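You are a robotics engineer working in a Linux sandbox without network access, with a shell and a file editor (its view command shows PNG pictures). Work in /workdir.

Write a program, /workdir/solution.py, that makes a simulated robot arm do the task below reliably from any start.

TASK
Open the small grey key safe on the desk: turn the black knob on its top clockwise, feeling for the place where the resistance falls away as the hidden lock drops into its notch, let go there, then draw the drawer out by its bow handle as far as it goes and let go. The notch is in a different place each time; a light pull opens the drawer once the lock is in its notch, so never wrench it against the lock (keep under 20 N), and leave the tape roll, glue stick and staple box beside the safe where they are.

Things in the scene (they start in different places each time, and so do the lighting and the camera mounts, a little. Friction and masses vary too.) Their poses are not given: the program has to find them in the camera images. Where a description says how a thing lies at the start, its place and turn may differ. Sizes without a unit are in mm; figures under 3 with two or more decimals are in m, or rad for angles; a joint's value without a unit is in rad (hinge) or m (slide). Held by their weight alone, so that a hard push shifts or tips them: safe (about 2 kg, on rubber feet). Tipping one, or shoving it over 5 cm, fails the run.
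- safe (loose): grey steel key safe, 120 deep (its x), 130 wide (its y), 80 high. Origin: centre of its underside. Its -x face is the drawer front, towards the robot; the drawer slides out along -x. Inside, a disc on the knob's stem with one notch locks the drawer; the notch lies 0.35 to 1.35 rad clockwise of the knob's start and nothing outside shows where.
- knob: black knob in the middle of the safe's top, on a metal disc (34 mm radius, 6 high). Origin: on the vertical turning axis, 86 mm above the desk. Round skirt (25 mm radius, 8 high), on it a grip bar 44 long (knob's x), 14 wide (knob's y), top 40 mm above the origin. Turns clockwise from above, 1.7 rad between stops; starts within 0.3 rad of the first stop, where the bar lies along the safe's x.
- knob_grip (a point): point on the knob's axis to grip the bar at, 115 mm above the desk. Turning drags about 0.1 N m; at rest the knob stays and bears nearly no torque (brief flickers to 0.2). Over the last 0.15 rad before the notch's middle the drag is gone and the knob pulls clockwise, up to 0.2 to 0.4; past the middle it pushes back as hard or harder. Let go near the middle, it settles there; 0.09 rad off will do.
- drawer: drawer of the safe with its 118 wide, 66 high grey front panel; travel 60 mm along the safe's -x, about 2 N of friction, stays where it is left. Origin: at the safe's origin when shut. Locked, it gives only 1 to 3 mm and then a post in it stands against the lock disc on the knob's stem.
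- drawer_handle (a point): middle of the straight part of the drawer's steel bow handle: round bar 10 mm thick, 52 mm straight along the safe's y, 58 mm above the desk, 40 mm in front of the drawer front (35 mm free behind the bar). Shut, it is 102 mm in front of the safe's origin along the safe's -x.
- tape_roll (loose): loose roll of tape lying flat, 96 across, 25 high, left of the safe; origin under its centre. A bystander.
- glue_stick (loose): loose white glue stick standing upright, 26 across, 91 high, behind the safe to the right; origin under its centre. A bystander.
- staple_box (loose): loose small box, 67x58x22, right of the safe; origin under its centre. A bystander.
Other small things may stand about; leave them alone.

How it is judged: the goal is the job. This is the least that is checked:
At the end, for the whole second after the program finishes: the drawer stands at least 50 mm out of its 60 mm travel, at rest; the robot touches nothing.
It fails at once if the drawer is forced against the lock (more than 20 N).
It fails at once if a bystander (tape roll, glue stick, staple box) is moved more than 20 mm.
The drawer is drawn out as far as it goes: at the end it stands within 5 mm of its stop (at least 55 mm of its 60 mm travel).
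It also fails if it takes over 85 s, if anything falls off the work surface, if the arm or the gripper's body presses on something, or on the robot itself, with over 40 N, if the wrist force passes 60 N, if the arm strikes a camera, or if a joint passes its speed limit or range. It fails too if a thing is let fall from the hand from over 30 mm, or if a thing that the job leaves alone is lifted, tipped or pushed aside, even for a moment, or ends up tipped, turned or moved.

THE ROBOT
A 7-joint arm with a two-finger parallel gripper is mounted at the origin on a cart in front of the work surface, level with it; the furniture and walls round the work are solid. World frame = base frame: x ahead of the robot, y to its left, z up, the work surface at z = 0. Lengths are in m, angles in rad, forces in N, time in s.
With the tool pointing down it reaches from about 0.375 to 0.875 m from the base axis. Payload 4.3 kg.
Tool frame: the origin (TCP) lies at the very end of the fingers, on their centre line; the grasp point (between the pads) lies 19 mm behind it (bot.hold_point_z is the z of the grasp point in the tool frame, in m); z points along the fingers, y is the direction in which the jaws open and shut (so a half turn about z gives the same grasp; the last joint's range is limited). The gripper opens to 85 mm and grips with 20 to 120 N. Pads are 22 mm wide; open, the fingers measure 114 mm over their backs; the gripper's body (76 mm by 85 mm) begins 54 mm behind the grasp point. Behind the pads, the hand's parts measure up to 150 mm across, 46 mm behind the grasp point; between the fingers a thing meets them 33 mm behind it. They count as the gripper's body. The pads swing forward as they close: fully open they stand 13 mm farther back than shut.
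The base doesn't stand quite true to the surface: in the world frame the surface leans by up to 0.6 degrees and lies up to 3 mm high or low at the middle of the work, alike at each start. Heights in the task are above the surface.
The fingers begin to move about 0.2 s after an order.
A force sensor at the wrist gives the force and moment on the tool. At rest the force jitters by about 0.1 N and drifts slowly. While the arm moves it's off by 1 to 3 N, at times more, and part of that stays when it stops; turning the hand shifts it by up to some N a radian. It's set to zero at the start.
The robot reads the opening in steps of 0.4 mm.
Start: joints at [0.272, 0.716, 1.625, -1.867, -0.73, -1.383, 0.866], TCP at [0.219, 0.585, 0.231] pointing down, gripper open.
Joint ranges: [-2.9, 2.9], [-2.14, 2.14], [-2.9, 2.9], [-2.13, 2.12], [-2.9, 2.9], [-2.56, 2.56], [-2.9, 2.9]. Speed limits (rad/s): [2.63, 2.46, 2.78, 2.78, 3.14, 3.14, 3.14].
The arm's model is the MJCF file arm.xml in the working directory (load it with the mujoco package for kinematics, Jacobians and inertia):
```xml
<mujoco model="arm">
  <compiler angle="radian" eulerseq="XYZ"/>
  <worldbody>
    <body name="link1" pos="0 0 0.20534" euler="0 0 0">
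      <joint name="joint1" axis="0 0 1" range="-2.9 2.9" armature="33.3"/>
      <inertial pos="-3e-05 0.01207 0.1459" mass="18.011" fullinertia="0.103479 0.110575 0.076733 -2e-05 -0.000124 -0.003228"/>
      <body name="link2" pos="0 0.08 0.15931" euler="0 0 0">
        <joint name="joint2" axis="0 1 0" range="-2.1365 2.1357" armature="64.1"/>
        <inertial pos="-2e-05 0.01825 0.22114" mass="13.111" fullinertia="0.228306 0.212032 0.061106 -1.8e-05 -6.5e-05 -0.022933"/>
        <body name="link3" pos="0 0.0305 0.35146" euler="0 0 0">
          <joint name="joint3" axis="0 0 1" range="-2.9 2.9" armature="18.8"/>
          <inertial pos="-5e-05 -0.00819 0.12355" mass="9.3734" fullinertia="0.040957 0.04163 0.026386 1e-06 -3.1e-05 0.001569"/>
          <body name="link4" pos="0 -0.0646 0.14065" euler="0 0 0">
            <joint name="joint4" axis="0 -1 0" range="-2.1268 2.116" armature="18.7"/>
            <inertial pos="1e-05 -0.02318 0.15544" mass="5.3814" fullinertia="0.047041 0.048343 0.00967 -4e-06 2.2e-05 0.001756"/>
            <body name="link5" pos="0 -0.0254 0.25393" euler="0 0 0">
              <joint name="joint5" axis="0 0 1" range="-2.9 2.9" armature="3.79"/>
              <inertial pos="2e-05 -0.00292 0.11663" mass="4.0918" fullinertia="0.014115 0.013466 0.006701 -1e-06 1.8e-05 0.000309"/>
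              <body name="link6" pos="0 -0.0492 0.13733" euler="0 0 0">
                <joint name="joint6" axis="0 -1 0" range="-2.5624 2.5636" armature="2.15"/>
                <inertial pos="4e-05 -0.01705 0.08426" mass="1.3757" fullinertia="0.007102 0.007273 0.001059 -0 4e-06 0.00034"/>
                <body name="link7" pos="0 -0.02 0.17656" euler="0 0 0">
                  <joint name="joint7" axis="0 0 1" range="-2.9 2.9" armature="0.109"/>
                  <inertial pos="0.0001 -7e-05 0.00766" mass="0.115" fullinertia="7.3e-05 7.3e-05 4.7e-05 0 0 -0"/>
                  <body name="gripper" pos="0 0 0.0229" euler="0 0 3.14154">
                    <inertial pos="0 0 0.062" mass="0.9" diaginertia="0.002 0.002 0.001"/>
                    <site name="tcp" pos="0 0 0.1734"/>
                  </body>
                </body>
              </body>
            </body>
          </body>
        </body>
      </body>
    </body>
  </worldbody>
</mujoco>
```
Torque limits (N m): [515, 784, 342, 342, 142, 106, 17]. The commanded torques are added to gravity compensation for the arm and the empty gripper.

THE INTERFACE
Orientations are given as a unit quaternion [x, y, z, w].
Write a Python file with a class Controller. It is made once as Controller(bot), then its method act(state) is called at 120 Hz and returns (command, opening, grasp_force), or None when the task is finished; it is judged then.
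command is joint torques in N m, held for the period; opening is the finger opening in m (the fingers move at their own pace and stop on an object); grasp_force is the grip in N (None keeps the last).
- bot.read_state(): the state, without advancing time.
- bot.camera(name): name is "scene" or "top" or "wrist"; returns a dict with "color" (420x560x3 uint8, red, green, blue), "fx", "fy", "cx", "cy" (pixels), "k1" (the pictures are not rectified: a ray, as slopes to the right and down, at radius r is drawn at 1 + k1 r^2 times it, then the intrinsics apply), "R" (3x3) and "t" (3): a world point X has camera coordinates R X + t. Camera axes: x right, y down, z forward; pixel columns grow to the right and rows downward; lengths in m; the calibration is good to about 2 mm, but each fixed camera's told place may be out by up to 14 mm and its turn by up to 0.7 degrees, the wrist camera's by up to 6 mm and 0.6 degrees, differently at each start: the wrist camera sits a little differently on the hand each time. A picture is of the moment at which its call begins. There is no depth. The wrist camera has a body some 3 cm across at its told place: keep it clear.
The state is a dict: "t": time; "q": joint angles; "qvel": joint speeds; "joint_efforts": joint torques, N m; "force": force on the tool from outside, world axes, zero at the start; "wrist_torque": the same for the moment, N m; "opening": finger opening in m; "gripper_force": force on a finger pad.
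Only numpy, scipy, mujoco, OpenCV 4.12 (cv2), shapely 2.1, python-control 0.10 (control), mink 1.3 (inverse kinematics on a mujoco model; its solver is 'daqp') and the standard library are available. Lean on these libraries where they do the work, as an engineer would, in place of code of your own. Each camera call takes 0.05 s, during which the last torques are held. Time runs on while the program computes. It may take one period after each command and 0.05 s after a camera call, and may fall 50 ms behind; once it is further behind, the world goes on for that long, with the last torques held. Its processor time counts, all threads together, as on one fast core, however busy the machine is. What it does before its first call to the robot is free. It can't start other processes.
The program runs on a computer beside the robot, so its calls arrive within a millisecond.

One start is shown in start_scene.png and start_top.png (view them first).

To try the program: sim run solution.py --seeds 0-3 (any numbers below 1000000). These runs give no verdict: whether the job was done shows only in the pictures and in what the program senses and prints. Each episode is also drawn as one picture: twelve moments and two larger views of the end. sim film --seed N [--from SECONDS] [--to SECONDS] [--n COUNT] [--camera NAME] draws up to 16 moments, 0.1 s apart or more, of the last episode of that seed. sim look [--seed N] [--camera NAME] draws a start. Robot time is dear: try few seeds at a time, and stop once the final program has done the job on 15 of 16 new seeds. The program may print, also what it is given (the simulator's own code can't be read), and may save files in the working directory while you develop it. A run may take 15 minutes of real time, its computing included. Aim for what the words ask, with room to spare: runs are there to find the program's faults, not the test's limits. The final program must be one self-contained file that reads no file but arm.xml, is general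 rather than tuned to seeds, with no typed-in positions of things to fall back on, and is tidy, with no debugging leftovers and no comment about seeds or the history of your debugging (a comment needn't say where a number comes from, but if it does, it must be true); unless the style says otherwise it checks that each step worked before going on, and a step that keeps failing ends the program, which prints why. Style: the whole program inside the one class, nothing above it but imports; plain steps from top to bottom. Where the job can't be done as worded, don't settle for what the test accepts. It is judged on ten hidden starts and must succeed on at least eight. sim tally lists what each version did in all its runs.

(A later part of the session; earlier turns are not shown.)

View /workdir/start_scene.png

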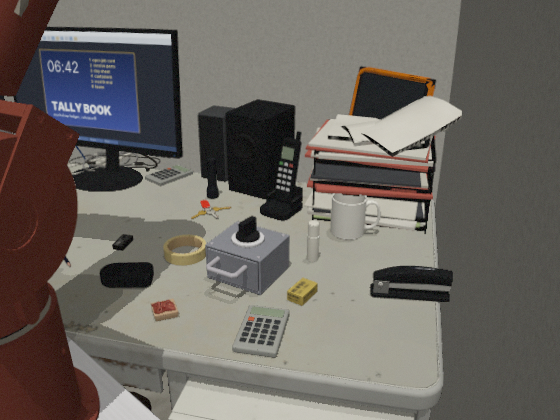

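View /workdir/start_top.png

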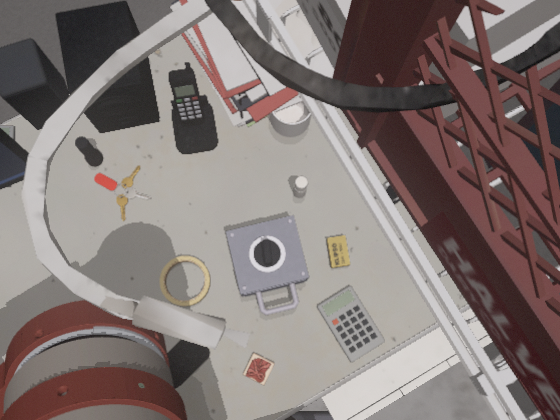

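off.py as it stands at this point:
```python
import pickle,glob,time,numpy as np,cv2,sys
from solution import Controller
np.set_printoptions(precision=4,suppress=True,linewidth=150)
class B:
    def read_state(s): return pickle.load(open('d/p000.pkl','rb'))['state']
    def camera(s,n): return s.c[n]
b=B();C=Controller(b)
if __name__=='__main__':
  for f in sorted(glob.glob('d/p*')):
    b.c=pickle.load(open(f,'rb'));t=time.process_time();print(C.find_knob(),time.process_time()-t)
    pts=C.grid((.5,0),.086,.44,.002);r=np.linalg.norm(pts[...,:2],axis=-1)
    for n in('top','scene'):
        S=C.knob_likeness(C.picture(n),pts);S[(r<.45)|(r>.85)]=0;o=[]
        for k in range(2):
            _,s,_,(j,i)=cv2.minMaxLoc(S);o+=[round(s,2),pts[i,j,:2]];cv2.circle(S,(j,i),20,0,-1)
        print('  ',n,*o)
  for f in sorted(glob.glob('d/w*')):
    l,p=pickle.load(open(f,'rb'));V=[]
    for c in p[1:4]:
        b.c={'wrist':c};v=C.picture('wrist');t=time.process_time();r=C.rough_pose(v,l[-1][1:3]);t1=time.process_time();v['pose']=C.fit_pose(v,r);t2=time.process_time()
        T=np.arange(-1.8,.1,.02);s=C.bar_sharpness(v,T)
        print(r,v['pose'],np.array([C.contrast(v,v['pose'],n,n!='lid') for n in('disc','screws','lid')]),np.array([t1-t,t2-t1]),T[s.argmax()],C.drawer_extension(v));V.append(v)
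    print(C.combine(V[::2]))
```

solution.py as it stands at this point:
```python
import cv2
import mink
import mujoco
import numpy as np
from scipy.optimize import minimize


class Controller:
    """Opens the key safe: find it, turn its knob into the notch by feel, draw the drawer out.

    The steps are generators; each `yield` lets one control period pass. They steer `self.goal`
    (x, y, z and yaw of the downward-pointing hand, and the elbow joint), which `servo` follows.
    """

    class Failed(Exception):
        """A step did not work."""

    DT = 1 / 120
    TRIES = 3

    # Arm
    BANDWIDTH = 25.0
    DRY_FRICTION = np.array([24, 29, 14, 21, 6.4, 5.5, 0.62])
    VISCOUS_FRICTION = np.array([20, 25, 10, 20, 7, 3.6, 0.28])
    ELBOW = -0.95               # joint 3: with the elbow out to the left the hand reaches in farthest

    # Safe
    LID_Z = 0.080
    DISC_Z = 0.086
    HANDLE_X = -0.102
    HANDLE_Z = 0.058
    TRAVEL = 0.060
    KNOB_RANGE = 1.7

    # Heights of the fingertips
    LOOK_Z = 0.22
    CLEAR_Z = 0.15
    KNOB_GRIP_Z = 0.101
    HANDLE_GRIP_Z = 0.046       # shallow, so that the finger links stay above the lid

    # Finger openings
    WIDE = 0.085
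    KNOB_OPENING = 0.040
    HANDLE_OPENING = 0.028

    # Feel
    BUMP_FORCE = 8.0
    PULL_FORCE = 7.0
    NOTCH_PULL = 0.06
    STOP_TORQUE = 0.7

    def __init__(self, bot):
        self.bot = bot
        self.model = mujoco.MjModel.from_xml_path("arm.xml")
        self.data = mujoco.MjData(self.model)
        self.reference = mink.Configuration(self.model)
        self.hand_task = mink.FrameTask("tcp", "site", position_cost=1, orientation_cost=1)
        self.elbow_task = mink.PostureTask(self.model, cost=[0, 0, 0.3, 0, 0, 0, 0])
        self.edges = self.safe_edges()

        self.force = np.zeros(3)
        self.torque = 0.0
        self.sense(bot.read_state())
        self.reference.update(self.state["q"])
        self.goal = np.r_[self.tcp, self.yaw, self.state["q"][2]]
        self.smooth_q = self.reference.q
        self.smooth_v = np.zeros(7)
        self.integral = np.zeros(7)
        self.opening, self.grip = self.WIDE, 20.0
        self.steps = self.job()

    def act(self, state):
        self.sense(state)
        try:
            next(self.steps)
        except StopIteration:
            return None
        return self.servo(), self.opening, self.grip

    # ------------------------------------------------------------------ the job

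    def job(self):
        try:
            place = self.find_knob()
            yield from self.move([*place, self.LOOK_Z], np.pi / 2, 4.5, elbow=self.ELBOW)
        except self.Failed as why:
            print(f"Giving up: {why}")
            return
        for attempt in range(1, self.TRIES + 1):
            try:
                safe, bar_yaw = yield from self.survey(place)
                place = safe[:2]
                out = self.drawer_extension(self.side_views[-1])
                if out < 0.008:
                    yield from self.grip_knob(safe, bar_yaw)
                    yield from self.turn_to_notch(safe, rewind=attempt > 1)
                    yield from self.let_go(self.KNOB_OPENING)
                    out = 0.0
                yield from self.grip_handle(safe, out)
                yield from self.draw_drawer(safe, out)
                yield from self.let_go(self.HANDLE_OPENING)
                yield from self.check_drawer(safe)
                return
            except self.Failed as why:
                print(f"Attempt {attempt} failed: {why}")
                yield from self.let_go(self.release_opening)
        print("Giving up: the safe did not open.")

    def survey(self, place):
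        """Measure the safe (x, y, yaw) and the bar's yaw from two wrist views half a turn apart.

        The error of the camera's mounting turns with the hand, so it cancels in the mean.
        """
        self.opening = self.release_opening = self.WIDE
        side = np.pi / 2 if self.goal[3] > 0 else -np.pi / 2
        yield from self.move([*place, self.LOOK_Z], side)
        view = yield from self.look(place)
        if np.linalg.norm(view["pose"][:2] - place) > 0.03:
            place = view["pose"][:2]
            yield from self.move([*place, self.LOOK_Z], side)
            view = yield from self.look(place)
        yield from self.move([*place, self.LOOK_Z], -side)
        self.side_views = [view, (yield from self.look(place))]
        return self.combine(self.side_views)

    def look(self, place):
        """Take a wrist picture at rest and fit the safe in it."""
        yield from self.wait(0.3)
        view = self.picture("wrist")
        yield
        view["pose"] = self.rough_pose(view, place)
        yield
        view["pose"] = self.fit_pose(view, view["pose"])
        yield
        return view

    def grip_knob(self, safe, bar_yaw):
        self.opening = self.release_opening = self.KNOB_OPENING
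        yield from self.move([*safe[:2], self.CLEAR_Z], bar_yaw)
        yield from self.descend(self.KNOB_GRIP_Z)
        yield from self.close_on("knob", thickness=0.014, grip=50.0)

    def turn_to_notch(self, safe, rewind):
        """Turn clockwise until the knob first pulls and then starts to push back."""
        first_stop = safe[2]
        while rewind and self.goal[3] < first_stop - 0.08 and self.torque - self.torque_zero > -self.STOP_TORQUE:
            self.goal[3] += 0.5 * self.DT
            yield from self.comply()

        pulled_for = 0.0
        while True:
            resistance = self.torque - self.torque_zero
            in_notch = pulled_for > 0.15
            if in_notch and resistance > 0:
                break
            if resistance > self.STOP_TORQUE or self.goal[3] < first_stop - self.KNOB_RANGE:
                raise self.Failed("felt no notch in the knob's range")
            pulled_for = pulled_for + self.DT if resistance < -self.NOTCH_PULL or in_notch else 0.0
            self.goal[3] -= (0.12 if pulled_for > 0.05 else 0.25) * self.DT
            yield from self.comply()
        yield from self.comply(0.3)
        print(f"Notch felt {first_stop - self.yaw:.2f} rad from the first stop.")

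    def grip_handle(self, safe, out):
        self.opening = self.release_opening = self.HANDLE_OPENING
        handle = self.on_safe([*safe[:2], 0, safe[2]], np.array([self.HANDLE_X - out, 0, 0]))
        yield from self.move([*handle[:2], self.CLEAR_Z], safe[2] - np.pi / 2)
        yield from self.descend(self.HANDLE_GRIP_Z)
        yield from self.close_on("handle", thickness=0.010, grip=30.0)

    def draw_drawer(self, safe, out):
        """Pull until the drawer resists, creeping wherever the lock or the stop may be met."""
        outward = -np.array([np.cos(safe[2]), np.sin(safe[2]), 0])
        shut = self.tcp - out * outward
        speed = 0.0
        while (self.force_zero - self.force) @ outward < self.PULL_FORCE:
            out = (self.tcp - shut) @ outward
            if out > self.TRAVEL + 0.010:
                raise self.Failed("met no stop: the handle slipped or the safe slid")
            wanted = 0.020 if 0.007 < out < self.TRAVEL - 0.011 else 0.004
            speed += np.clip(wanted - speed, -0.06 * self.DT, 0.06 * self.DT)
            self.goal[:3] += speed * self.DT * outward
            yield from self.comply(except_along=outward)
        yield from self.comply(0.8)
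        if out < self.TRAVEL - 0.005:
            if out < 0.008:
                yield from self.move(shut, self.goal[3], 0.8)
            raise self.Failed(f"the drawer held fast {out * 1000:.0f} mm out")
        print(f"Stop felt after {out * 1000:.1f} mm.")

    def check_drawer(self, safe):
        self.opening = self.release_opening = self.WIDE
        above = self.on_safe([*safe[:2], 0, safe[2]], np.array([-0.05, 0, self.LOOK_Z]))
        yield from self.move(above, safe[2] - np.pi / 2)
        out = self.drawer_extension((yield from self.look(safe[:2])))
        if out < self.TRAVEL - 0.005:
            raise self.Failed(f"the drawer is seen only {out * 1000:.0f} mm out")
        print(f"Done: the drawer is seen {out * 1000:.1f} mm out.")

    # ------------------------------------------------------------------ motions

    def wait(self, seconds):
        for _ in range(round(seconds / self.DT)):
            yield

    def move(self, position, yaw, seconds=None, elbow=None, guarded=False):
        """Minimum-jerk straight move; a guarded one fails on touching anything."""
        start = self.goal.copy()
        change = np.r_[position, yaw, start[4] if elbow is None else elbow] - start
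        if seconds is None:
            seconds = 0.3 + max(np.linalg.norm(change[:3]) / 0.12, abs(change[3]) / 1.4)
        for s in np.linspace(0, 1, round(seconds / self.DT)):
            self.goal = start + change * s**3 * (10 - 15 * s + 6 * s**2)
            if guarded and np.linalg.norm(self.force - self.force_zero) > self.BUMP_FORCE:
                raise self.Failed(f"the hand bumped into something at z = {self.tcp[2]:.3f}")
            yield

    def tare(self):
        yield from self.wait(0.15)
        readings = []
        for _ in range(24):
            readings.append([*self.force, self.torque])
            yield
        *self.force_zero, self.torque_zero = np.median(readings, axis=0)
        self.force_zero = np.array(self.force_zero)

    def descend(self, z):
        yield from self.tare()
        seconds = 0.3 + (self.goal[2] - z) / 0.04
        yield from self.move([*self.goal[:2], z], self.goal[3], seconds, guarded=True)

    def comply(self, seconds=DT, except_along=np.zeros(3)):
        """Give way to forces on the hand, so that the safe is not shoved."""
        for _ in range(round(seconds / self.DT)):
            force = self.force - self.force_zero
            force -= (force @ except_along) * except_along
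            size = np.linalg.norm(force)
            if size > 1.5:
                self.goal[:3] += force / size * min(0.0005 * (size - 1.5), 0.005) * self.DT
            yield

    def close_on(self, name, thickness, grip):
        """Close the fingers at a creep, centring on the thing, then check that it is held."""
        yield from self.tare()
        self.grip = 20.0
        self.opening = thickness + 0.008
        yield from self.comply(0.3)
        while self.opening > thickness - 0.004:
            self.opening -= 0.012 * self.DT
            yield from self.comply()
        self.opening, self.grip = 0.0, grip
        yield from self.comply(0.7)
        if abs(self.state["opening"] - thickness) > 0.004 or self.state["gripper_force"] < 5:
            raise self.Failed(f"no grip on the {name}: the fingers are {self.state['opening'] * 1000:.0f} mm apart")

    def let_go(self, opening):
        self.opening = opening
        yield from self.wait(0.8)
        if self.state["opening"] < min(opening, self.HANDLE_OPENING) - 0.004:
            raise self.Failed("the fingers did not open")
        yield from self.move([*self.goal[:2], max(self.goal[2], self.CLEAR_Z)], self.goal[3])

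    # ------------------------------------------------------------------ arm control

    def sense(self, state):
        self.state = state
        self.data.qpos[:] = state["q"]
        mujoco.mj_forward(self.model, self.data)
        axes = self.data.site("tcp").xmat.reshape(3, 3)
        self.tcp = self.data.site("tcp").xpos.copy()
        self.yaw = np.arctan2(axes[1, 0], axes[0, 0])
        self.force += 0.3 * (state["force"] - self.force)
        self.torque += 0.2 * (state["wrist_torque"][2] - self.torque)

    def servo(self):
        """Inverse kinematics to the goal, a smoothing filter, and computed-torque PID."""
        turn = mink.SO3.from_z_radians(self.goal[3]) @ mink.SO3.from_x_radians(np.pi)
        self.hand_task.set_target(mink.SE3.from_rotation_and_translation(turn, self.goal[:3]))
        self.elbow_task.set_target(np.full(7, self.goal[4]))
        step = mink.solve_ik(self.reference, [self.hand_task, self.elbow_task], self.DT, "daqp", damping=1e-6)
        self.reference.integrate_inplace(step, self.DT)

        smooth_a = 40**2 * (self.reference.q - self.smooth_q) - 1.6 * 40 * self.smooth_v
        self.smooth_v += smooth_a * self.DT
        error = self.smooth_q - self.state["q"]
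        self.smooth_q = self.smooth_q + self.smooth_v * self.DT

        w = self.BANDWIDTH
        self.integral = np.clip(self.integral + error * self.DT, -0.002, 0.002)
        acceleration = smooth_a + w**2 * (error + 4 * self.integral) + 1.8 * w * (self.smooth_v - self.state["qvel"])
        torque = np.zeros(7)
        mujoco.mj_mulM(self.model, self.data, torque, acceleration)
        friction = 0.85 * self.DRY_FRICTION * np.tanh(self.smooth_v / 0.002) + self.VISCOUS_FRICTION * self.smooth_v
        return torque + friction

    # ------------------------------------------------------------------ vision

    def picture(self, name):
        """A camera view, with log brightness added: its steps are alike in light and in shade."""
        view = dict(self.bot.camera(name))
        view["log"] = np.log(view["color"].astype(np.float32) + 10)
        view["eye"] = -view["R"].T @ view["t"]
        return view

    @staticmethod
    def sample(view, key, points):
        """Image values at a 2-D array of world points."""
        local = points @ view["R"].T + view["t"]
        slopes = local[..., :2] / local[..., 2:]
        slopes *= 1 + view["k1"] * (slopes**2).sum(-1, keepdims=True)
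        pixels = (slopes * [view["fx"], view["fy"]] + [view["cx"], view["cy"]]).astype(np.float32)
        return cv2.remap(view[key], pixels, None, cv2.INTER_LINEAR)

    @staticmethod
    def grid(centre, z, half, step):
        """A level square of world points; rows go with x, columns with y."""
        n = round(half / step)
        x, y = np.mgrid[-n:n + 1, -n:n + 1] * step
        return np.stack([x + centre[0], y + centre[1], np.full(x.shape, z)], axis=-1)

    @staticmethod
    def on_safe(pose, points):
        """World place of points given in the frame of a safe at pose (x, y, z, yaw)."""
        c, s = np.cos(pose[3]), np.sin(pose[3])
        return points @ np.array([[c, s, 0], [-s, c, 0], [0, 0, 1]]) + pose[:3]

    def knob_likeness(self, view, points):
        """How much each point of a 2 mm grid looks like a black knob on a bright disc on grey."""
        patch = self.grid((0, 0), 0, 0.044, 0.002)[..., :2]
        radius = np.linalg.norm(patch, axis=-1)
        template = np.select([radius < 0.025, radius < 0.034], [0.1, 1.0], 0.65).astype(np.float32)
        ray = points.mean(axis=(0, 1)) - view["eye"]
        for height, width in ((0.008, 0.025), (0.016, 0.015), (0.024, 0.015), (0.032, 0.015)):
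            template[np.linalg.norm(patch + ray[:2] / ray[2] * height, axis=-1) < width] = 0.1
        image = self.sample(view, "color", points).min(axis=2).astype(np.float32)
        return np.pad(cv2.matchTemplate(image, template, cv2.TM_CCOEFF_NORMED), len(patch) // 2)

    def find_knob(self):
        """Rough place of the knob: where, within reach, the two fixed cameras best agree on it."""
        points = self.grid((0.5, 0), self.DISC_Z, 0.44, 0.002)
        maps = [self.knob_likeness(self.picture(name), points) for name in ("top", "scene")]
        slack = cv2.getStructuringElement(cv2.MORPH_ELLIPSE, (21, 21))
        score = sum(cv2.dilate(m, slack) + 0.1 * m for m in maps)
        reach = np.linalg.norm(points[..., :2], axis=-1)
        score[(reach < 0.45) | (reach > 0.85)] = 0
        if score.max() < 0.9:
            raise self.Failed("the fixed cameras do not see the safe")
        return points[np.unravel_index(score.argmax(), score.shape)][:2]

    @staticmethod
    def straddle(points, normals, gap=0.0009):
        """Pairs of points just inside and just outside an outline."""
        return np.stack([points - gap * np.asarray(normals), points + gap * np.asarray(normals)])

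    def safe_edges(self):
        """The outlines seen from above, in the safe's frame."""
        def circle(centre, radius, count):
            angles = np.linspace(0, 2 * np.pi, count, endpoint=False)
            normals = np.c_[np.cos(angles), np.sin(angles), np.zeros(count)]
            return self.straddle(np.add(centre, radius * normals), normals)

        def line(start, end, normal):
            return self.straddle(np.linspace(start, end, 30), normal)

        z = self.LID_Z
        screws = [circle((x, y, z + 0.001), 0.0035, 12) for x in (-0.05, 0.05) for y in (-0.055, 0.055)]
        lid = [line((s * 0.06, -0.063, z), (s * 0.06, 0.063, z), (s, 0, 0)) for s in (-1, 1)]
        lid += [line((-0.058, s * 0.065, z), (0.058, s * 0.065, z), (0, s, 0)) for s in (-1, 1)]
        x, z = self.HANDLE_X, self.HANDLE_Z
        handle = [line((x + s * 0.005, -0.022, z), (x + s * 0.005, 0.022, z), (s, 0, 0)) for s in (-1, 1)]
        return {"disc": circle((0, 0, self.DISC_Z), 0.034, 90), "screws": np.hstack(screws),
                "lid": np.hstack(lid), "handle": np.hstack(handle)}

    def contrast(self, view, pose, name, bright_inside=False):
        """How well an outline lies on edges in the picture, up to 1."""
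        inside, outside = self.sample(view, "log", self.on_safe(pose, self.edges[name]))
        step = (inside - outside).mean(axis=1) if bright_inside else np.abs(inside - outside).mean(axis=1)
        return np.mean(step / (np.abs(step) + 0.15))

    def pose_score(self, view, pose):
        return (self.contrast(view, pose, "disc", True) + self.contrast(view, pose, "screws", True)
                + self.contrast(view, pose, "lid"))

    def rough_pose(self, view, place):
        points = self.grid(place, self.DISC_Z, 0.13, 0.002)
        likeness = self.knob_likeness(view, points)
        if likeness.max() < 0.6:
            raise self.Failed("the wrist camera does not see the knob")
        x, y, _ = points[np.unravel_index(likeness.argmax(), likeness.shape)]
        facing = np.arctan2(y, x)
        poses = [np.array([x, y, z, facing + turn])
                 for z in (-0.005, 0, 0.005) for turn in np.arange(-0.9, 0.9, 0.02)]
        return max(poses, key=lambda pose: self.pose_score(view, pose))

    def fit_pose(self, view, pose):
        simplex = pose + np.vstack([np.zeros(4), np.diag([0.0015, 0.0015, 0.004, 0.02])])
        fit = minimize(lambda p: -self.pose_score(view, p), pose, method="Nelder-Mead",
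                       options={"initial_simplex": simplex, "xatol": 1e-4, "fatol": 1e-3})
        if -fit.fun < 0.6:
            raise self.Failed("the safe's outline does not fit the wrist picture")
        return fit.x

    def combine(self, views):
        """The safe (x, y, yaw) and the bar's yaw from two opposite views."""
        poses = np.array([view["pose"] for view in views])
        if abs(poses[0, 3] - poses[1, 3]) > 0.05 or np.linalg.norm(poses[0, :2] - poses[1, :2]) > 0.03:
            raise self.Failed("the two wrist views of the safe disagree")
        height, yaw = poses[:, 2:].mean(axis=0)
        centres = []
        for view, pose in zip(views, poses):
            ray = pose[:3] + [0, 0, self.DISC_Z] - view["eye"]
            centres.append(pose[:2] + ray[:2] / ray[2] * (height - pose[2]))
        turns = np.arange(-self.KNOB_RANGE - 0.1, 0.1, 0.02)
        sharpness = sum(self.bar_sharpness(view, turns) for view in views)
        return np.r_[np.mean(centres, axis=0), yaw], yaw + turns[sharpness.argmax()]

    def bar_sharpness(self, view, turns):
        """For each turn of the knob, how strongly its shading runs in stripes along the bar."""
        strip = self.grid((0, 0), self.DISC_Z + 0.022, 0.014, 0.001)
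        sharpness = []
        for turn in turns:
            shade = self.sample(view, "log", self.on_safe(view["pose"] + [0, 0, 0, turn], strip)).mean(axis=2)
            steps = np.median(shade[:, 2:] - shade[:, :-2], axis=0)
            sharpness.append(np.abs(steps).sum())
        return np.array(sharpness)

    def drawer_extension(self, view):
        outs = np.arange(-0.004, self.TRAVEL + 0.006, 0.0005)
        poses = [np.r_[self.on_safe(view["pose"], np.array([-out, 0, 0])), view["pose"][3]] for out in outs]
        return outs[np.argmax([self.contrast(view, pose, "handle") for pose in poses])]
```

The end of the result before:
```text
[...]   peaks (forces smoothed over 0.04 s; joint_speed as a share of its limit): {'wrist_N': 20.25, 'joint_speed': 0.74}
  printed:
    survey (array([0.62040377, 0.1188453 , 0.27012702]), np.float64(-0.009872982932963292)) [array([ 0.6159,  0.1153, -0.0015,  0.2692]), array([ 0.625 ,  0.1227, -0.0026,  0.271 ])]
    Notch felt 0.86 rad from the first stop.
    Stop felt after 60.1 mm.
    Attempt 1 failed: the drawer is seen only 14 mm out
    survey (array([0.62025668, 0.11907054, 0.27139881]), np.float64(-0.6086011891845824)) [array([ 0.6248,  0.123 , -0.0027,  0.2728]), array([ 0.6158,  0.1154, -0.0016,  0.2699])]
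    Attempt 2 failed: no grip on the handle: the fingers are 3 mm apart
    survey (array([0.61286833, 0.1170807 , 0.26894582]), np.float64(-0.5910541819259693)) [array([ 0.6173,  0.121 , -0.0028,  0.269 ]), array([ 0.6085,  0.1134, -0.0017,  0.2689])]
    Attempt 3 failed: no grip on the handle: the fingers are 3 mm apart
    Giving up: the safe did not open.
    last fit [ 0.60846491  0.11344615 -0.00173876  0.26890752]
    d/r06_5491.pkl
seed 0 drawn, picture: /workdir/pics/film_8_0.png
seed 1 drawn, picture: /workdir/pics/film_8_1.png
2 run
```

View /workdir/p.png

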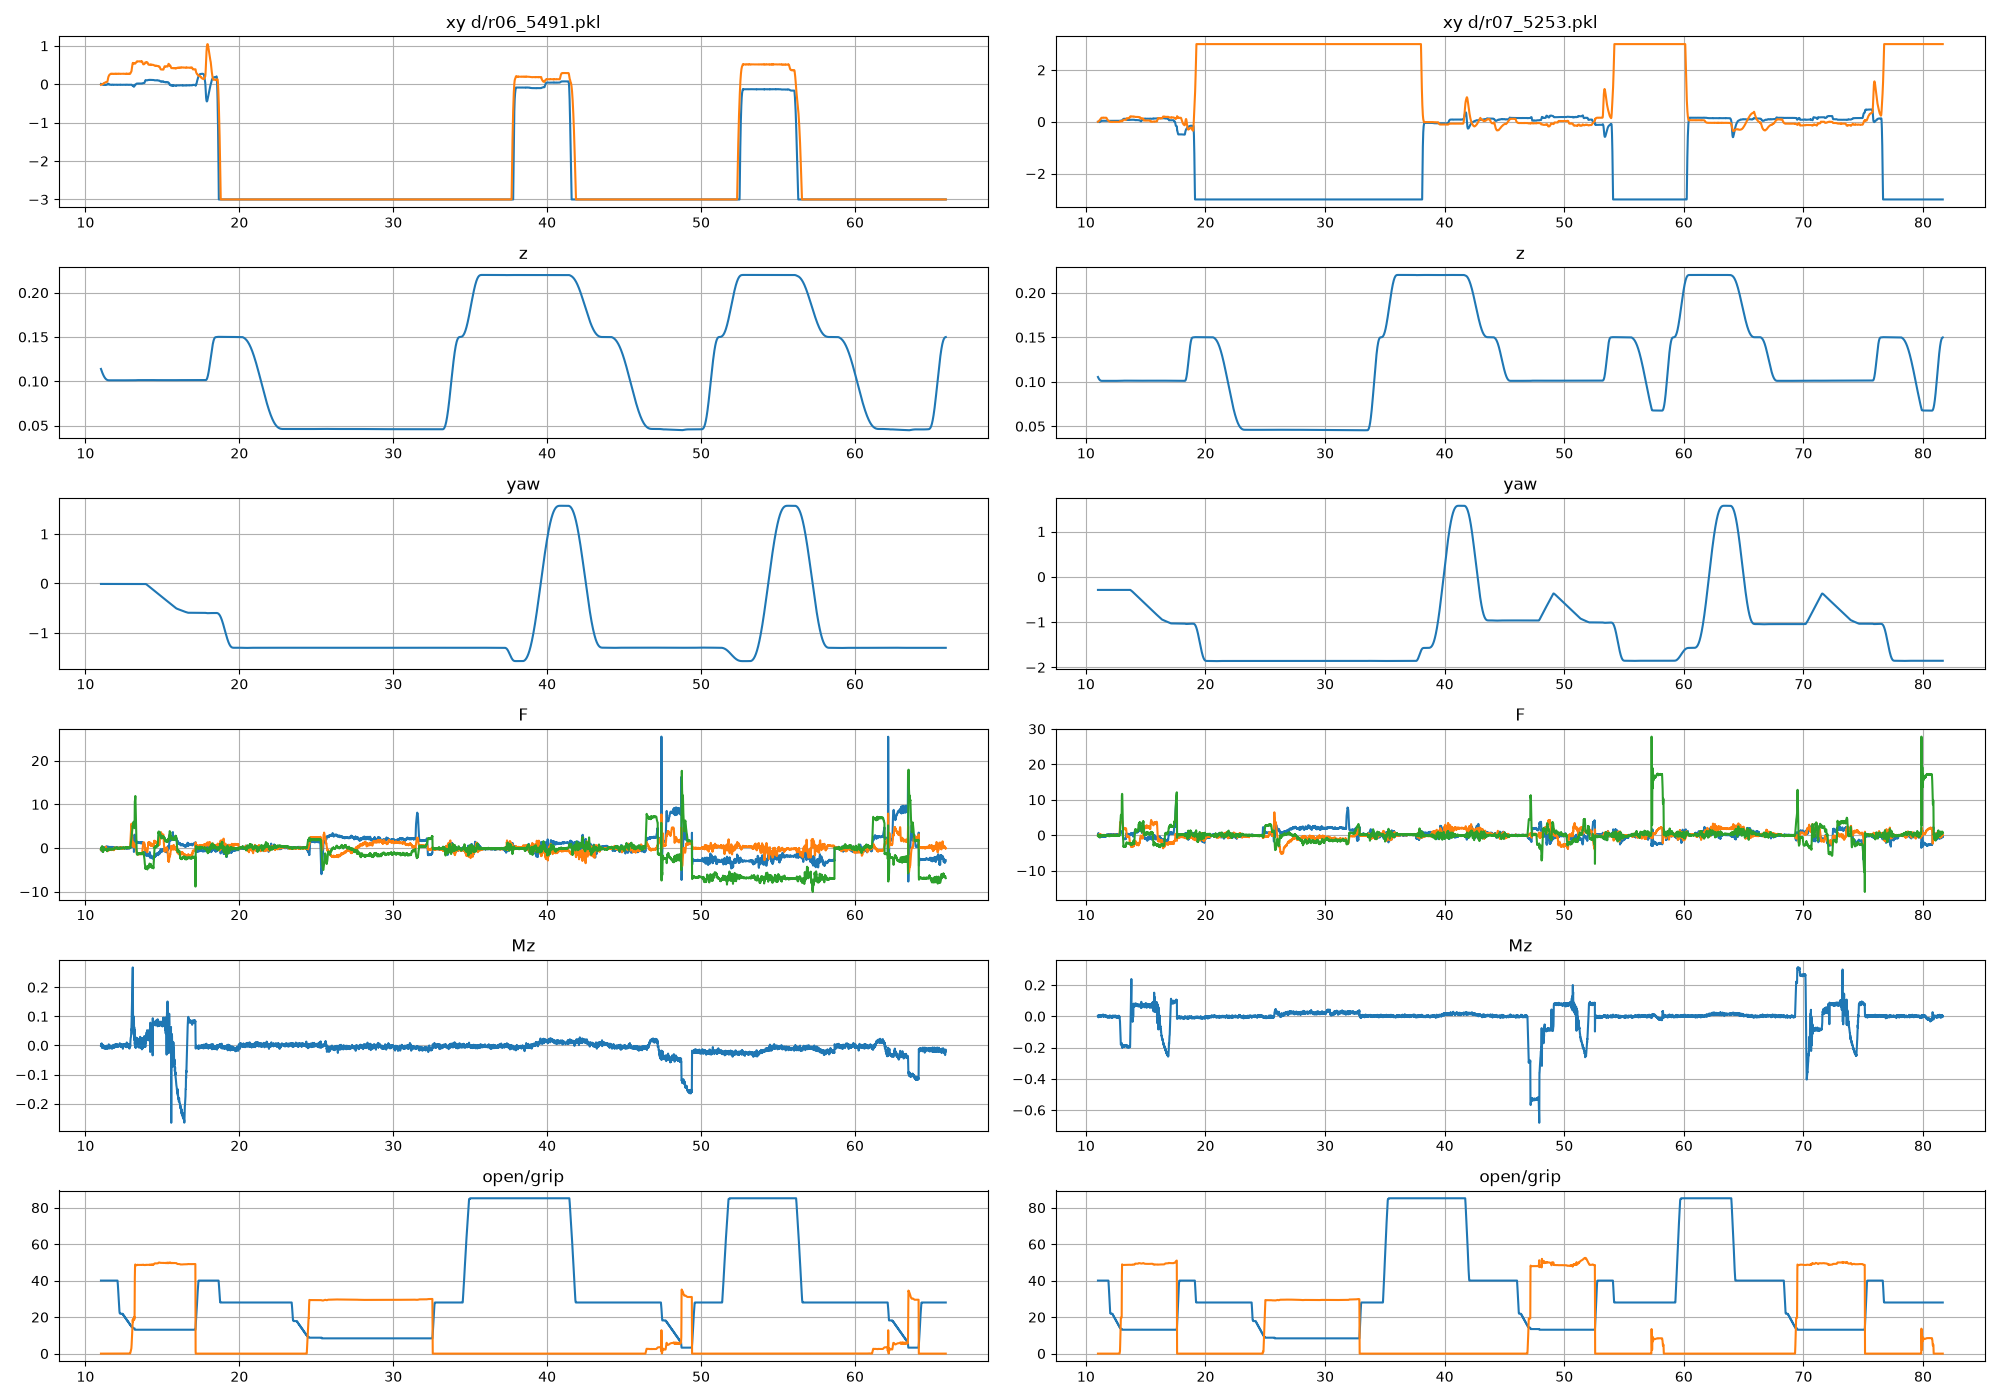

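```bash
cd /workdir; cat > t3.py <<'E'
import pickle,glob,cv2,numpy as np
D=[pickle.load(open(f,'rb')) for f in sorted(glob.glob('d/r*'))[-2:]]
cv2.imwrite('m.png',np.vstack([np.hstack([c['color'][...,::-1] for c in p[4:7]]) for l,p in D]))
import matplotlib; matplotlib.use('Agg'); import matplotlib.pyplot as plt
fig,A=plt.subplots(3,2,figsize=(18,12))
for k,(L,p) in enumerate(D):
    M=L[(L[:,0]>12.5)&(L[:,0]<18.2)];A[0,k].plot(M[:,0],M[:,15]);A[0,k].plot(M[:,0],(M[:,9]-M[0,9])/3);A[1,k].plot(M[:,0],M[:,10:13])
    M=L[(L[:,0]>24)&(L[:,0]<34)];A[2,k].plot(M[:,0],M[:,10:13])
for a in A.flat:a.grid()
plt.tight_layout();plt.savefig('p.png')
E
python t3.py
```

View /workdir/m.png

View /workdir/p.png

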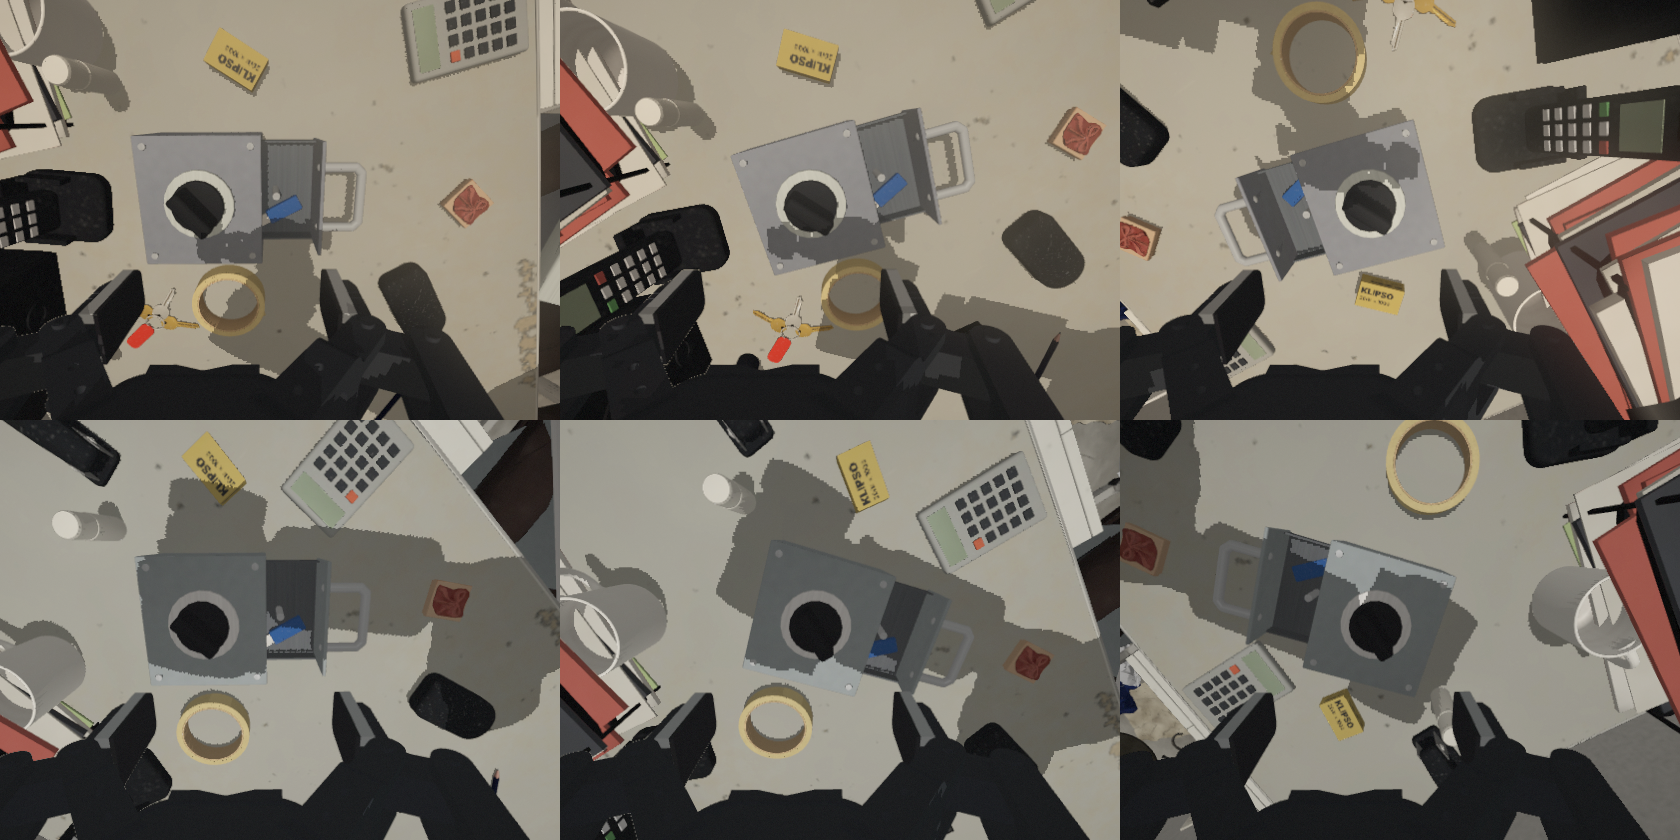

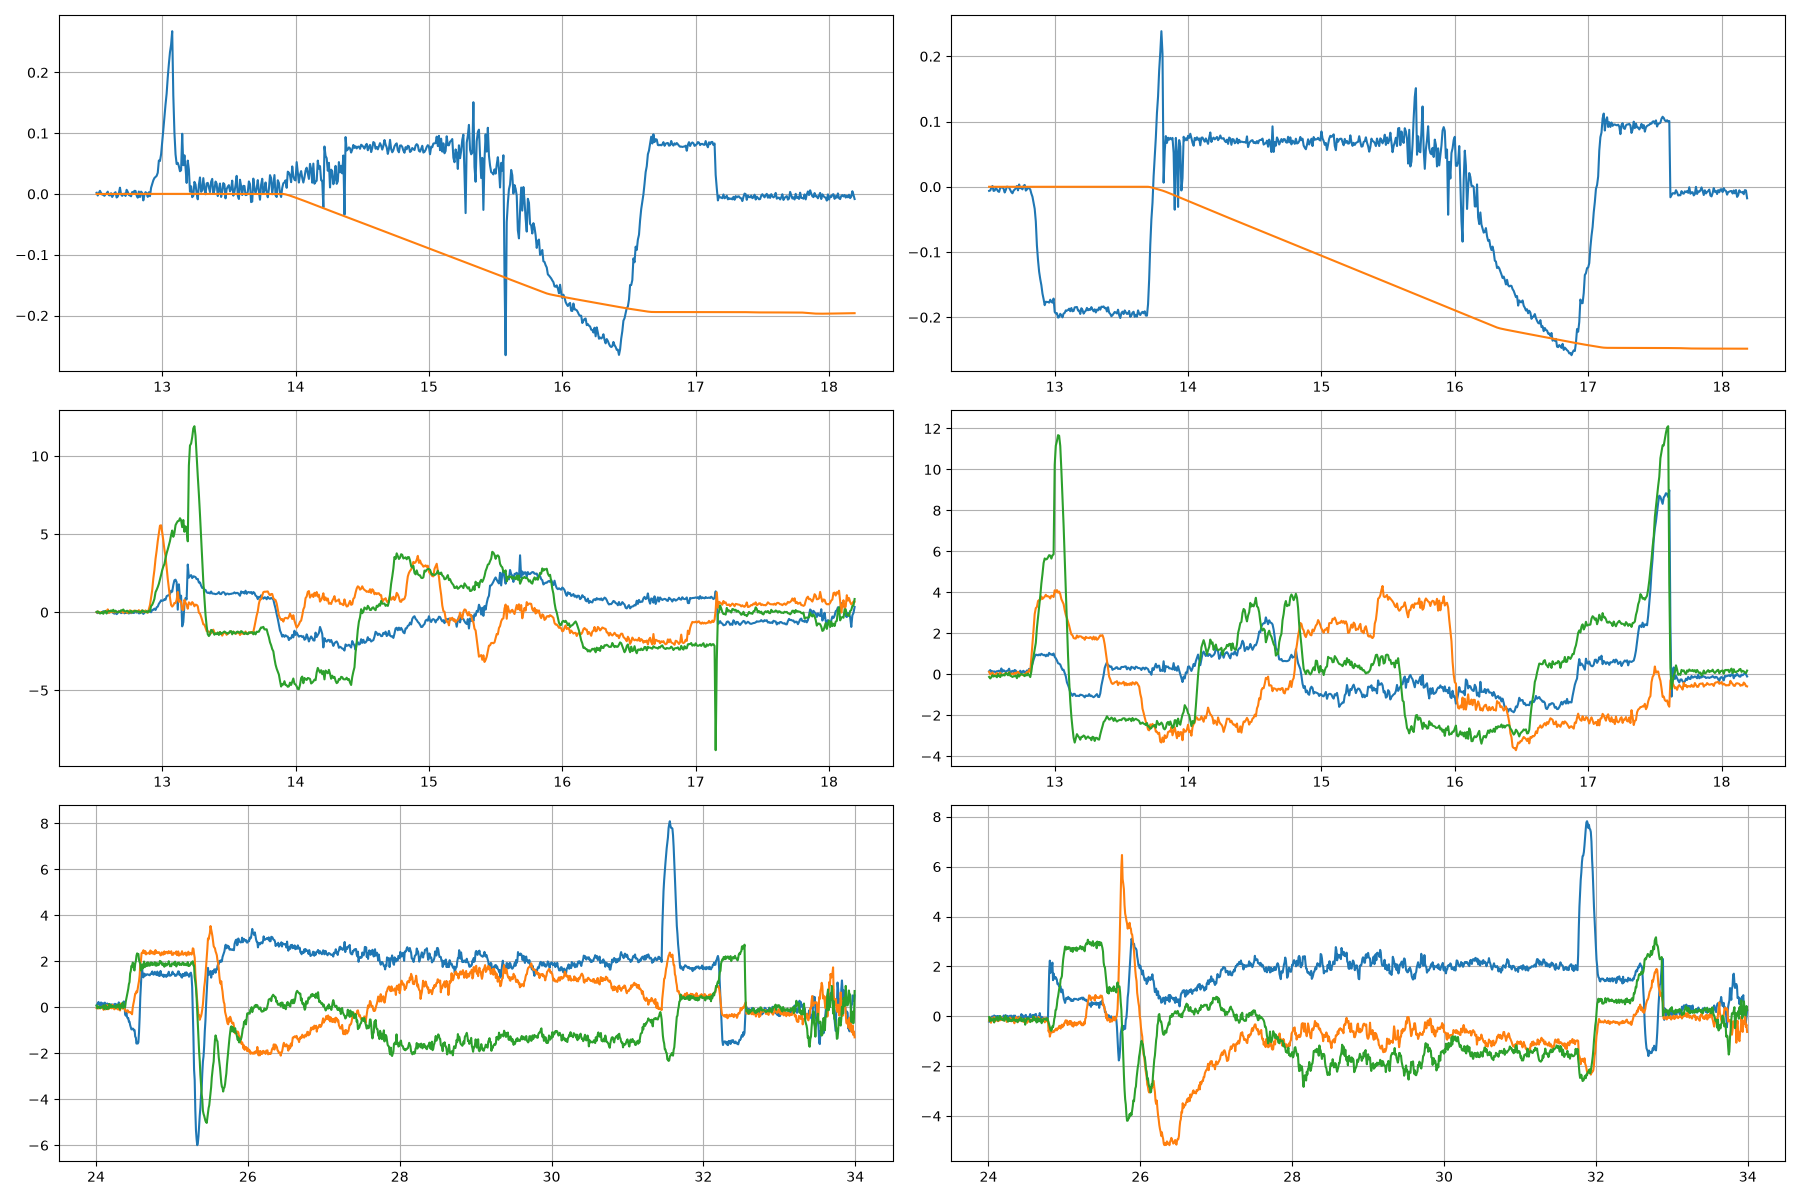

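```bash
cd /workdir; cat > ed.py <<'E'
import re
s=open('solution.py').read()
def rep(a,b):
    global s
    assert s.count(a)==1,a
    s=s.replace(a,b)
def between(a,b,new):
    global s
    i=s.index(a);j=s.index(b,i) if b else len(s)
    s=s[:i]+new+s[j:]
between('    def job(self):','    def look(self','''    def job(self):
        try:
            place = self.find_knob()
            yield from self.move([*place, self.LOOK_Z], np.pi / 2, seconds=4.5, elbow=self.ELBOW)
            yield from self.persist(self.survey, place)
            yield from self.persist(self.open_safe)
            yield from self.persist(self.check_drawer)
        except self.Failed as why:
            print(f"Stopped: {why}.")

    def persist(self, step, *args):
        """Run a step until it works, letting go and backing off after each failure."""
        for attempt in range(1, self.TRIES + 1):
            try:
                yield from step(*args)
                return
            except self.Failed as why:
                print(f"{step.__name__}, attempt {attempt}: {why}.")
                yield from self.let_go()
        raise self.Failed(f"{step.__name__} failed {self.TRIES} times")

    def survey(self, place):
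        """Measure the safe and the knob's bar from two wrist views half a turn apart.

        The error of the camera's mounting turns with the hand, so it cancels in the mean.
        """
        side = np.copysign(np.pi / 2, self.goal[3])
        yield from self.move([*place, self.LOOK_Z], side)
        first = yield from self.look(place)
        if np.linalg.norm(first["pose"][:2] - place) > 0.03:
            place = first["pose"][:2]
            yield from self.move([*place, self.LOOK_Z], side)
            first = yield from self.look(place)
        yield from self.move([*place, self.LOOK_Z], -side)
        second = yield from self.look(place)
        self.safe = self.mean_pose([first, second])
        self.bar_yaw = self.safe[3] + self.knob_turn([first, second])

    def open_safe(self):
        if self.drawer_out < self.LOCK_PLAY:
            yield from self.grip_knob()
            yield from self.turn_to_notch()
            yield from self.let_go()
        yield from self.grip_handle()
        yield from self.draw_drawer()
        yield from self.let_go()

''')
between('    def grip_knob(','    # ------------------------------------------------------------------ motions','''    def grip_knob(self):
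        self.opening = self.free_opening = self.KNOB_OPENING
        yield from self.move([*self.safe[:2], self.CLEAR_Z], self.bar_yaw)
        yield from self.descend(self.KNOB_GRIP_Z)
        yield from self.close_on("knob", thickness=0.014, grip=50.0)

    def turn_to_notch(self):
        """Turn clockwise until the knob has pulled for a stretch and then starts to push back."""
        first_stop = self.safe[3]
        if self.knob_turned:
            while self.goal[3] < first_stop - 0.1 and self.resistance() > -self.STOP_TORQUE:
                yield from self.turn(-0.5)
        self.knob_turned = True

        # The grip leaves some torque on the knob: turn through that before heeding any pull.
        heed_from = self.goal[3] - 0.06
        pulled = 0.0
        while pulled < self.NOTCH_STRETCH or self.resistance() < 0:
            if self.resistance() > self.STOP_TORQUE or self.goal[3] < first_stop - self.KNOB_RANGE:
                raise self.Failed("felt no notch within the knob's range")
            speed = 0.12 if pulled > 0.015 else 0.25
            if self.resistance() < -self.NOTCH_PULL and self.goal[3] < heed_from:
                pulled += speed * self.DT
            elif pulled < self.NOTCH_STRETCH:
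                pulled = 0.0
            yield from self.turn(speed)
        yield from self.comply(0.3)
        print(f"Notch felt {first_stop - self.yaw:.2f} rad from the first stop.")

    def grip_handle(self):
        self.opening = self.free_opening = self.HANDLE_OPENING
        above = self.on_safe(self.safe, [self.HANDLE_X - self.drawer_out, 0, self.CLEAR_Z])
        yield from self.move(above, self.safe[3] - np.pi / 2)
        yield from self.descend(self.HANDLE_GRIP_Z)
        yield from self.close_on("handle", thickness=0.010, grip=30.0)

    def draw_drawer(self):
        """Pull until the drawer resists, creeping wherever the lock or the stop may be met."""
        outward = -np.array([np.cos(self.safe[3]), np.sin(self.safe[3]), 0])
        shut = self.tcp - self.drawer_out * outward
        speed = 0.0
        while (self.force_zero - self.force) @ outward < self.PULL_FORCE:
            self.drawer_out = (self.tcp - shut) @ outward
            if self.drawer_out > self.TRAVEL + 0.008:
                break
            wanted = 0.020 if self.LOCK_PLAY < self.drawer_out < self.TRAVEL - 0.011 else 0.004
            speed += np.clip(wanted - speed, -0.06 * self.DT, 0.06 * self.DT)
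            self.goal[:3] += speed * self.DT * outward
            yield from self.comply(except_along=outward)
        yield from self.comply(0.6)

        if self.drawer_out < self.LOCK_PLAY:
            yield from self.move(shut, self.goal[3], seconds=0.8)
            self.drawer_out = 0.0
            raise self.Failed("the drawer is still locked")
        if self.drawer_out < self.TRAVEL - 0.004:
            raise self.Failed(f"the drawer held fast {self.drawer_out * 1000:.0f} mm out")
        print(f"Drew the handle {self.drawer_out * 1000:.1f} mm.")

    def check_drawer(self):
        self.opening = self.free_opening = self.WIDE
        above = self.on_safe(self.safe, [self.HANDLE_X, 0, self.LOOK_Z])
        yield from self.move(above, self.safe[3] - np.pi / 2)
        out = self.drawer_extension((yield from self.look(self.safe[:2])))
        if out < self.TRAVEL - 0.005:
            raise self.Failed(f"the drawer is seen only {out * 1000:.0f} mm out")
        print(f"Done: the drawer is seen {out * 1000:.1f} mm out.")

''')
between('        *self.force_zero,','    def descend','''        zero = np.median(readings, axis=0)
        self.force_zero, self.torque_zero = zero[:3], zero[3]

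    def resistance(self):
        """Torque of the knob against a clockwise turn."""
        return self.torque - self.torque_zero

    def turn(self, clockwise_speed):
        self.goal[3] -= clockwise_speed * self.DT
        self.bar_yaw = self.yaw
        yield from self.comply()

''')
between('    def let_go(','    # ------------------------------------------------------------------ arm control','''    def let_go(self):
        """Open the fingers and rise clear of the safe."""
        self.opening = self.free_opening
        yield from self.comply(0.4)
        yield from self.wait(0.4)
        if self.state["opening"] < self.free_opening - 0.004:
            raise self.Failed("the fingers did not open")
        yield from self.move([*self.goal[:2], max(self.goal[2], self.CLEAR_Z)], self.goal[3])

''')
rep('''        self.integral = np.zeros(7)
        self.opening, self.grip = self.WIDE, 20.0
''','''        self.opening = self.free_opening = self.WIDE
        self.grip = 20.0

        self.safe = None            # pose: x, y, z, yaw
        self.bar_yaw = None
        self.knob_turned = False
        self.drawer_out = 0.0
''')
rep('''        self.force = np.zeros(3)
        self.torque = 0.0
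''','''        self.force, self.force_zero = np.zeros(3), np.zeros(3)
        self.torque = self.torque_zero = 0.0
''')
rep('''        self.edges = self.safe_edges()''','''        self.limits = [mink.ConfigurationLimit(self.model, min_distance_from_limits=0.05)]
        self.edges = self.safe_edges()''')
rep('''        step = mink.solve_ik(self.reference, [self.hand_task, self.elbow_task], self.DT, "daqp", damping=1e-6)
        self.reference.integrate_inplace(step, self.DT)''','''        velocity = mink.solve_ik(self.reference, [self.hand_task, self.elbow_task], self.DT, "daqp",
                                 damping=1e-6, limits=self.limits)
        self.reference.integrate_inplace(velocity, self.DT)''')
rep('and computed-torque PID.','computed torque and friction compensation.')
between('        self.integral = np.clip','    # ------------------------------------------------------------------ vision','''        acceleration = smooth_a + w**2 * error + 1.8 * w * (self.smooth_v - self.state["qvel"])
        torque = np.zeros(7)
        mujoco.mj_mulM(self.model, self.data, torque, acceleration)
        heading = np.tanh((self.smooth_v + 10 * error) / 0.003)
        return torque + 0.85 * self.DRY_FRICTION * heading + self.VISCOUS_FRICTION * self.smooth_v

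''')
rep('''    KNOB_RANGE = 1.7
''','''    LOCK_PLAY = 0.007           # a drawer farther out than this is past the lock
    KNOB_RANGE = 1.7
''')
rep('''    NOTCH_PULL = 0.06
''','''    NOTCH_PULL = 0.06           # N m of clockwise pull ...
    NOTCH_STRETCH = 0.04        # ... kept up over this angle marks the notch
''')
rep('return points @ np.array([[c','return np.asarray(points) @ np.array([[c')
between('        handle = [line(','    def contrast','''        handle = [line((x + s * 0.005, -0.022, z), (x + s * 0.005, 0.022, z), (s, 0, 0)) for s in (-1, 1)]
        legs = [line((x + 0.010, y + s * 0.005, z), (x + 0.034, y + s * 0.005, z), (0, s, 0))
                for y in (-0.032, 0.032) for s in (-1, 1)]
        return {"disc": circle((0, 0, self.DISC_Z), 0.034, 90), "screws": np.hstack(screws),
                "lid": np.hstack(lid), "handle": np.hstack(handle), "legs": np.hstack(legs)}

''')
between('    def combine(',None,'''    def mean_pose(self, views):
        """The safe's pose from two opposite views, each slid along its line of sight to one height."""
        poses = np.array([view["pose"] for view in views])
        if abs(poses[0, 3] - poses[1, 3]) > 0.05 or np.linalg.norm(poses[0, :2] - poses[1, :2]) > 0.03:
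            raise self.Failed("the two wrist views of the safe disagree")
        height, yaw = poses[:, 2:].mean(axis=0)
        centres = []
        for view, pose in zip(views, poses):
            ray = pose[:3] + [0, 0, self.DISC_Z] - view["eye"]
            centres.append(pose[:2] + ray[:2] / ray[2] * (height - pose[2]))
        return np.r_[np.mean(centres, axis=0), 0, yaw]

    def knob_turn(self, views):
        """The knob's starting turn on the safe: its shading runs in stripes along the bar."""
        strip = self.grid((0, 0), self.DISC_Z + 0.022, 0.014, 0.001)

        def stripes(view, turn):
            shade = self.sample(view, "log", self.on_safe(view["pose"] + [0, 0, 0, turn], strip)).mean(axis=2)
            return np.abs((shade[:, 2:] - shade[:, :-2]).mean(axis=0)).sum()

        return max(np.arange(-0.3, -0.01, 0.02), key=lambda turn: sum(stripes(view, turn) for view in views))

    def drawer_extension(self, view):
        """How far out the bow handle, with its bar and its legs, is seen."""
        def fit(out):
            pose = np.r_[self.on_safe(view["pose"], [-out, 0, 0]), view["pose"][3]]
            return self.contrast(view, pose, "handle") * self.contrast(view, pose, "legs")

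        return max(np.arange(-0.004, self.TRAVEL + 0.006, 0.0005), key=fit)
''')
open('solution.py','w').write(s)
E
python ed.py
sed -i 's/def combine/def mean_pose/; s/super().combine/super().mean_pose/' wrap.txt
cat > t4.py <<'E'
from off import *
import matplotlib; matplotlib.use('Agg'); import matplotlib.pyplot as plt
fig,A=plt.subplots(3,1,figsize=(14,12))
for f in sorted(glob.glob('d/r*')):
    L,p=pickle.load(open(f,'rb'))
    for k,v in enumerate(p[2:]):
        v['log']=np.log(v['color'].astype('f')+10)
    print(f,[round(C.drawer_extension(v)*1e3,1) for v in p[2:]],C.knob_turn(p[2:4]))
    for v in p[2:5]:
      O=np.arange(-.004,.066,.0005)
      P=[np.r_[C.on_safe(v['pose'],[-o,0,0]),v['pose'][3]] for o in O]
      A[0].plot(O,[C.contrast(v,q,'handle') for q in P]);A[1].plot(O,[C.contrast(v,q,'legs') for q in P])
    v=p[4];Y=np.arange(-.05,.05,.0002);A[2].plot(Y,C.sample(v,'log',C.on_safe(v['pose'],np.array([[[x,y,.058] for y in Y] for x in (-.14,-.145,-.15)]))).mean((0,2)))
A[2].grid();plt.tight_layout();plt.savefig('p.png')
E
python t4.py
```

View /workdir/p.png

```text
d/r06_5491.pkl [np.float64(-0.5), np.float64(1.0), np.float64(50.0), np.float64(53.5), np.float64(59.0), np.float64(52.0), np.float64(59.0)] -0.25999999999999995
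d/r07_5253.pkl [np.float64(0.5), np.float64(0.0), np.float64(59.0), np.float64(59.5), np.float64(61.0), np.float64(59.0), np.float64(-4.0)] -0.059999999999999776
```

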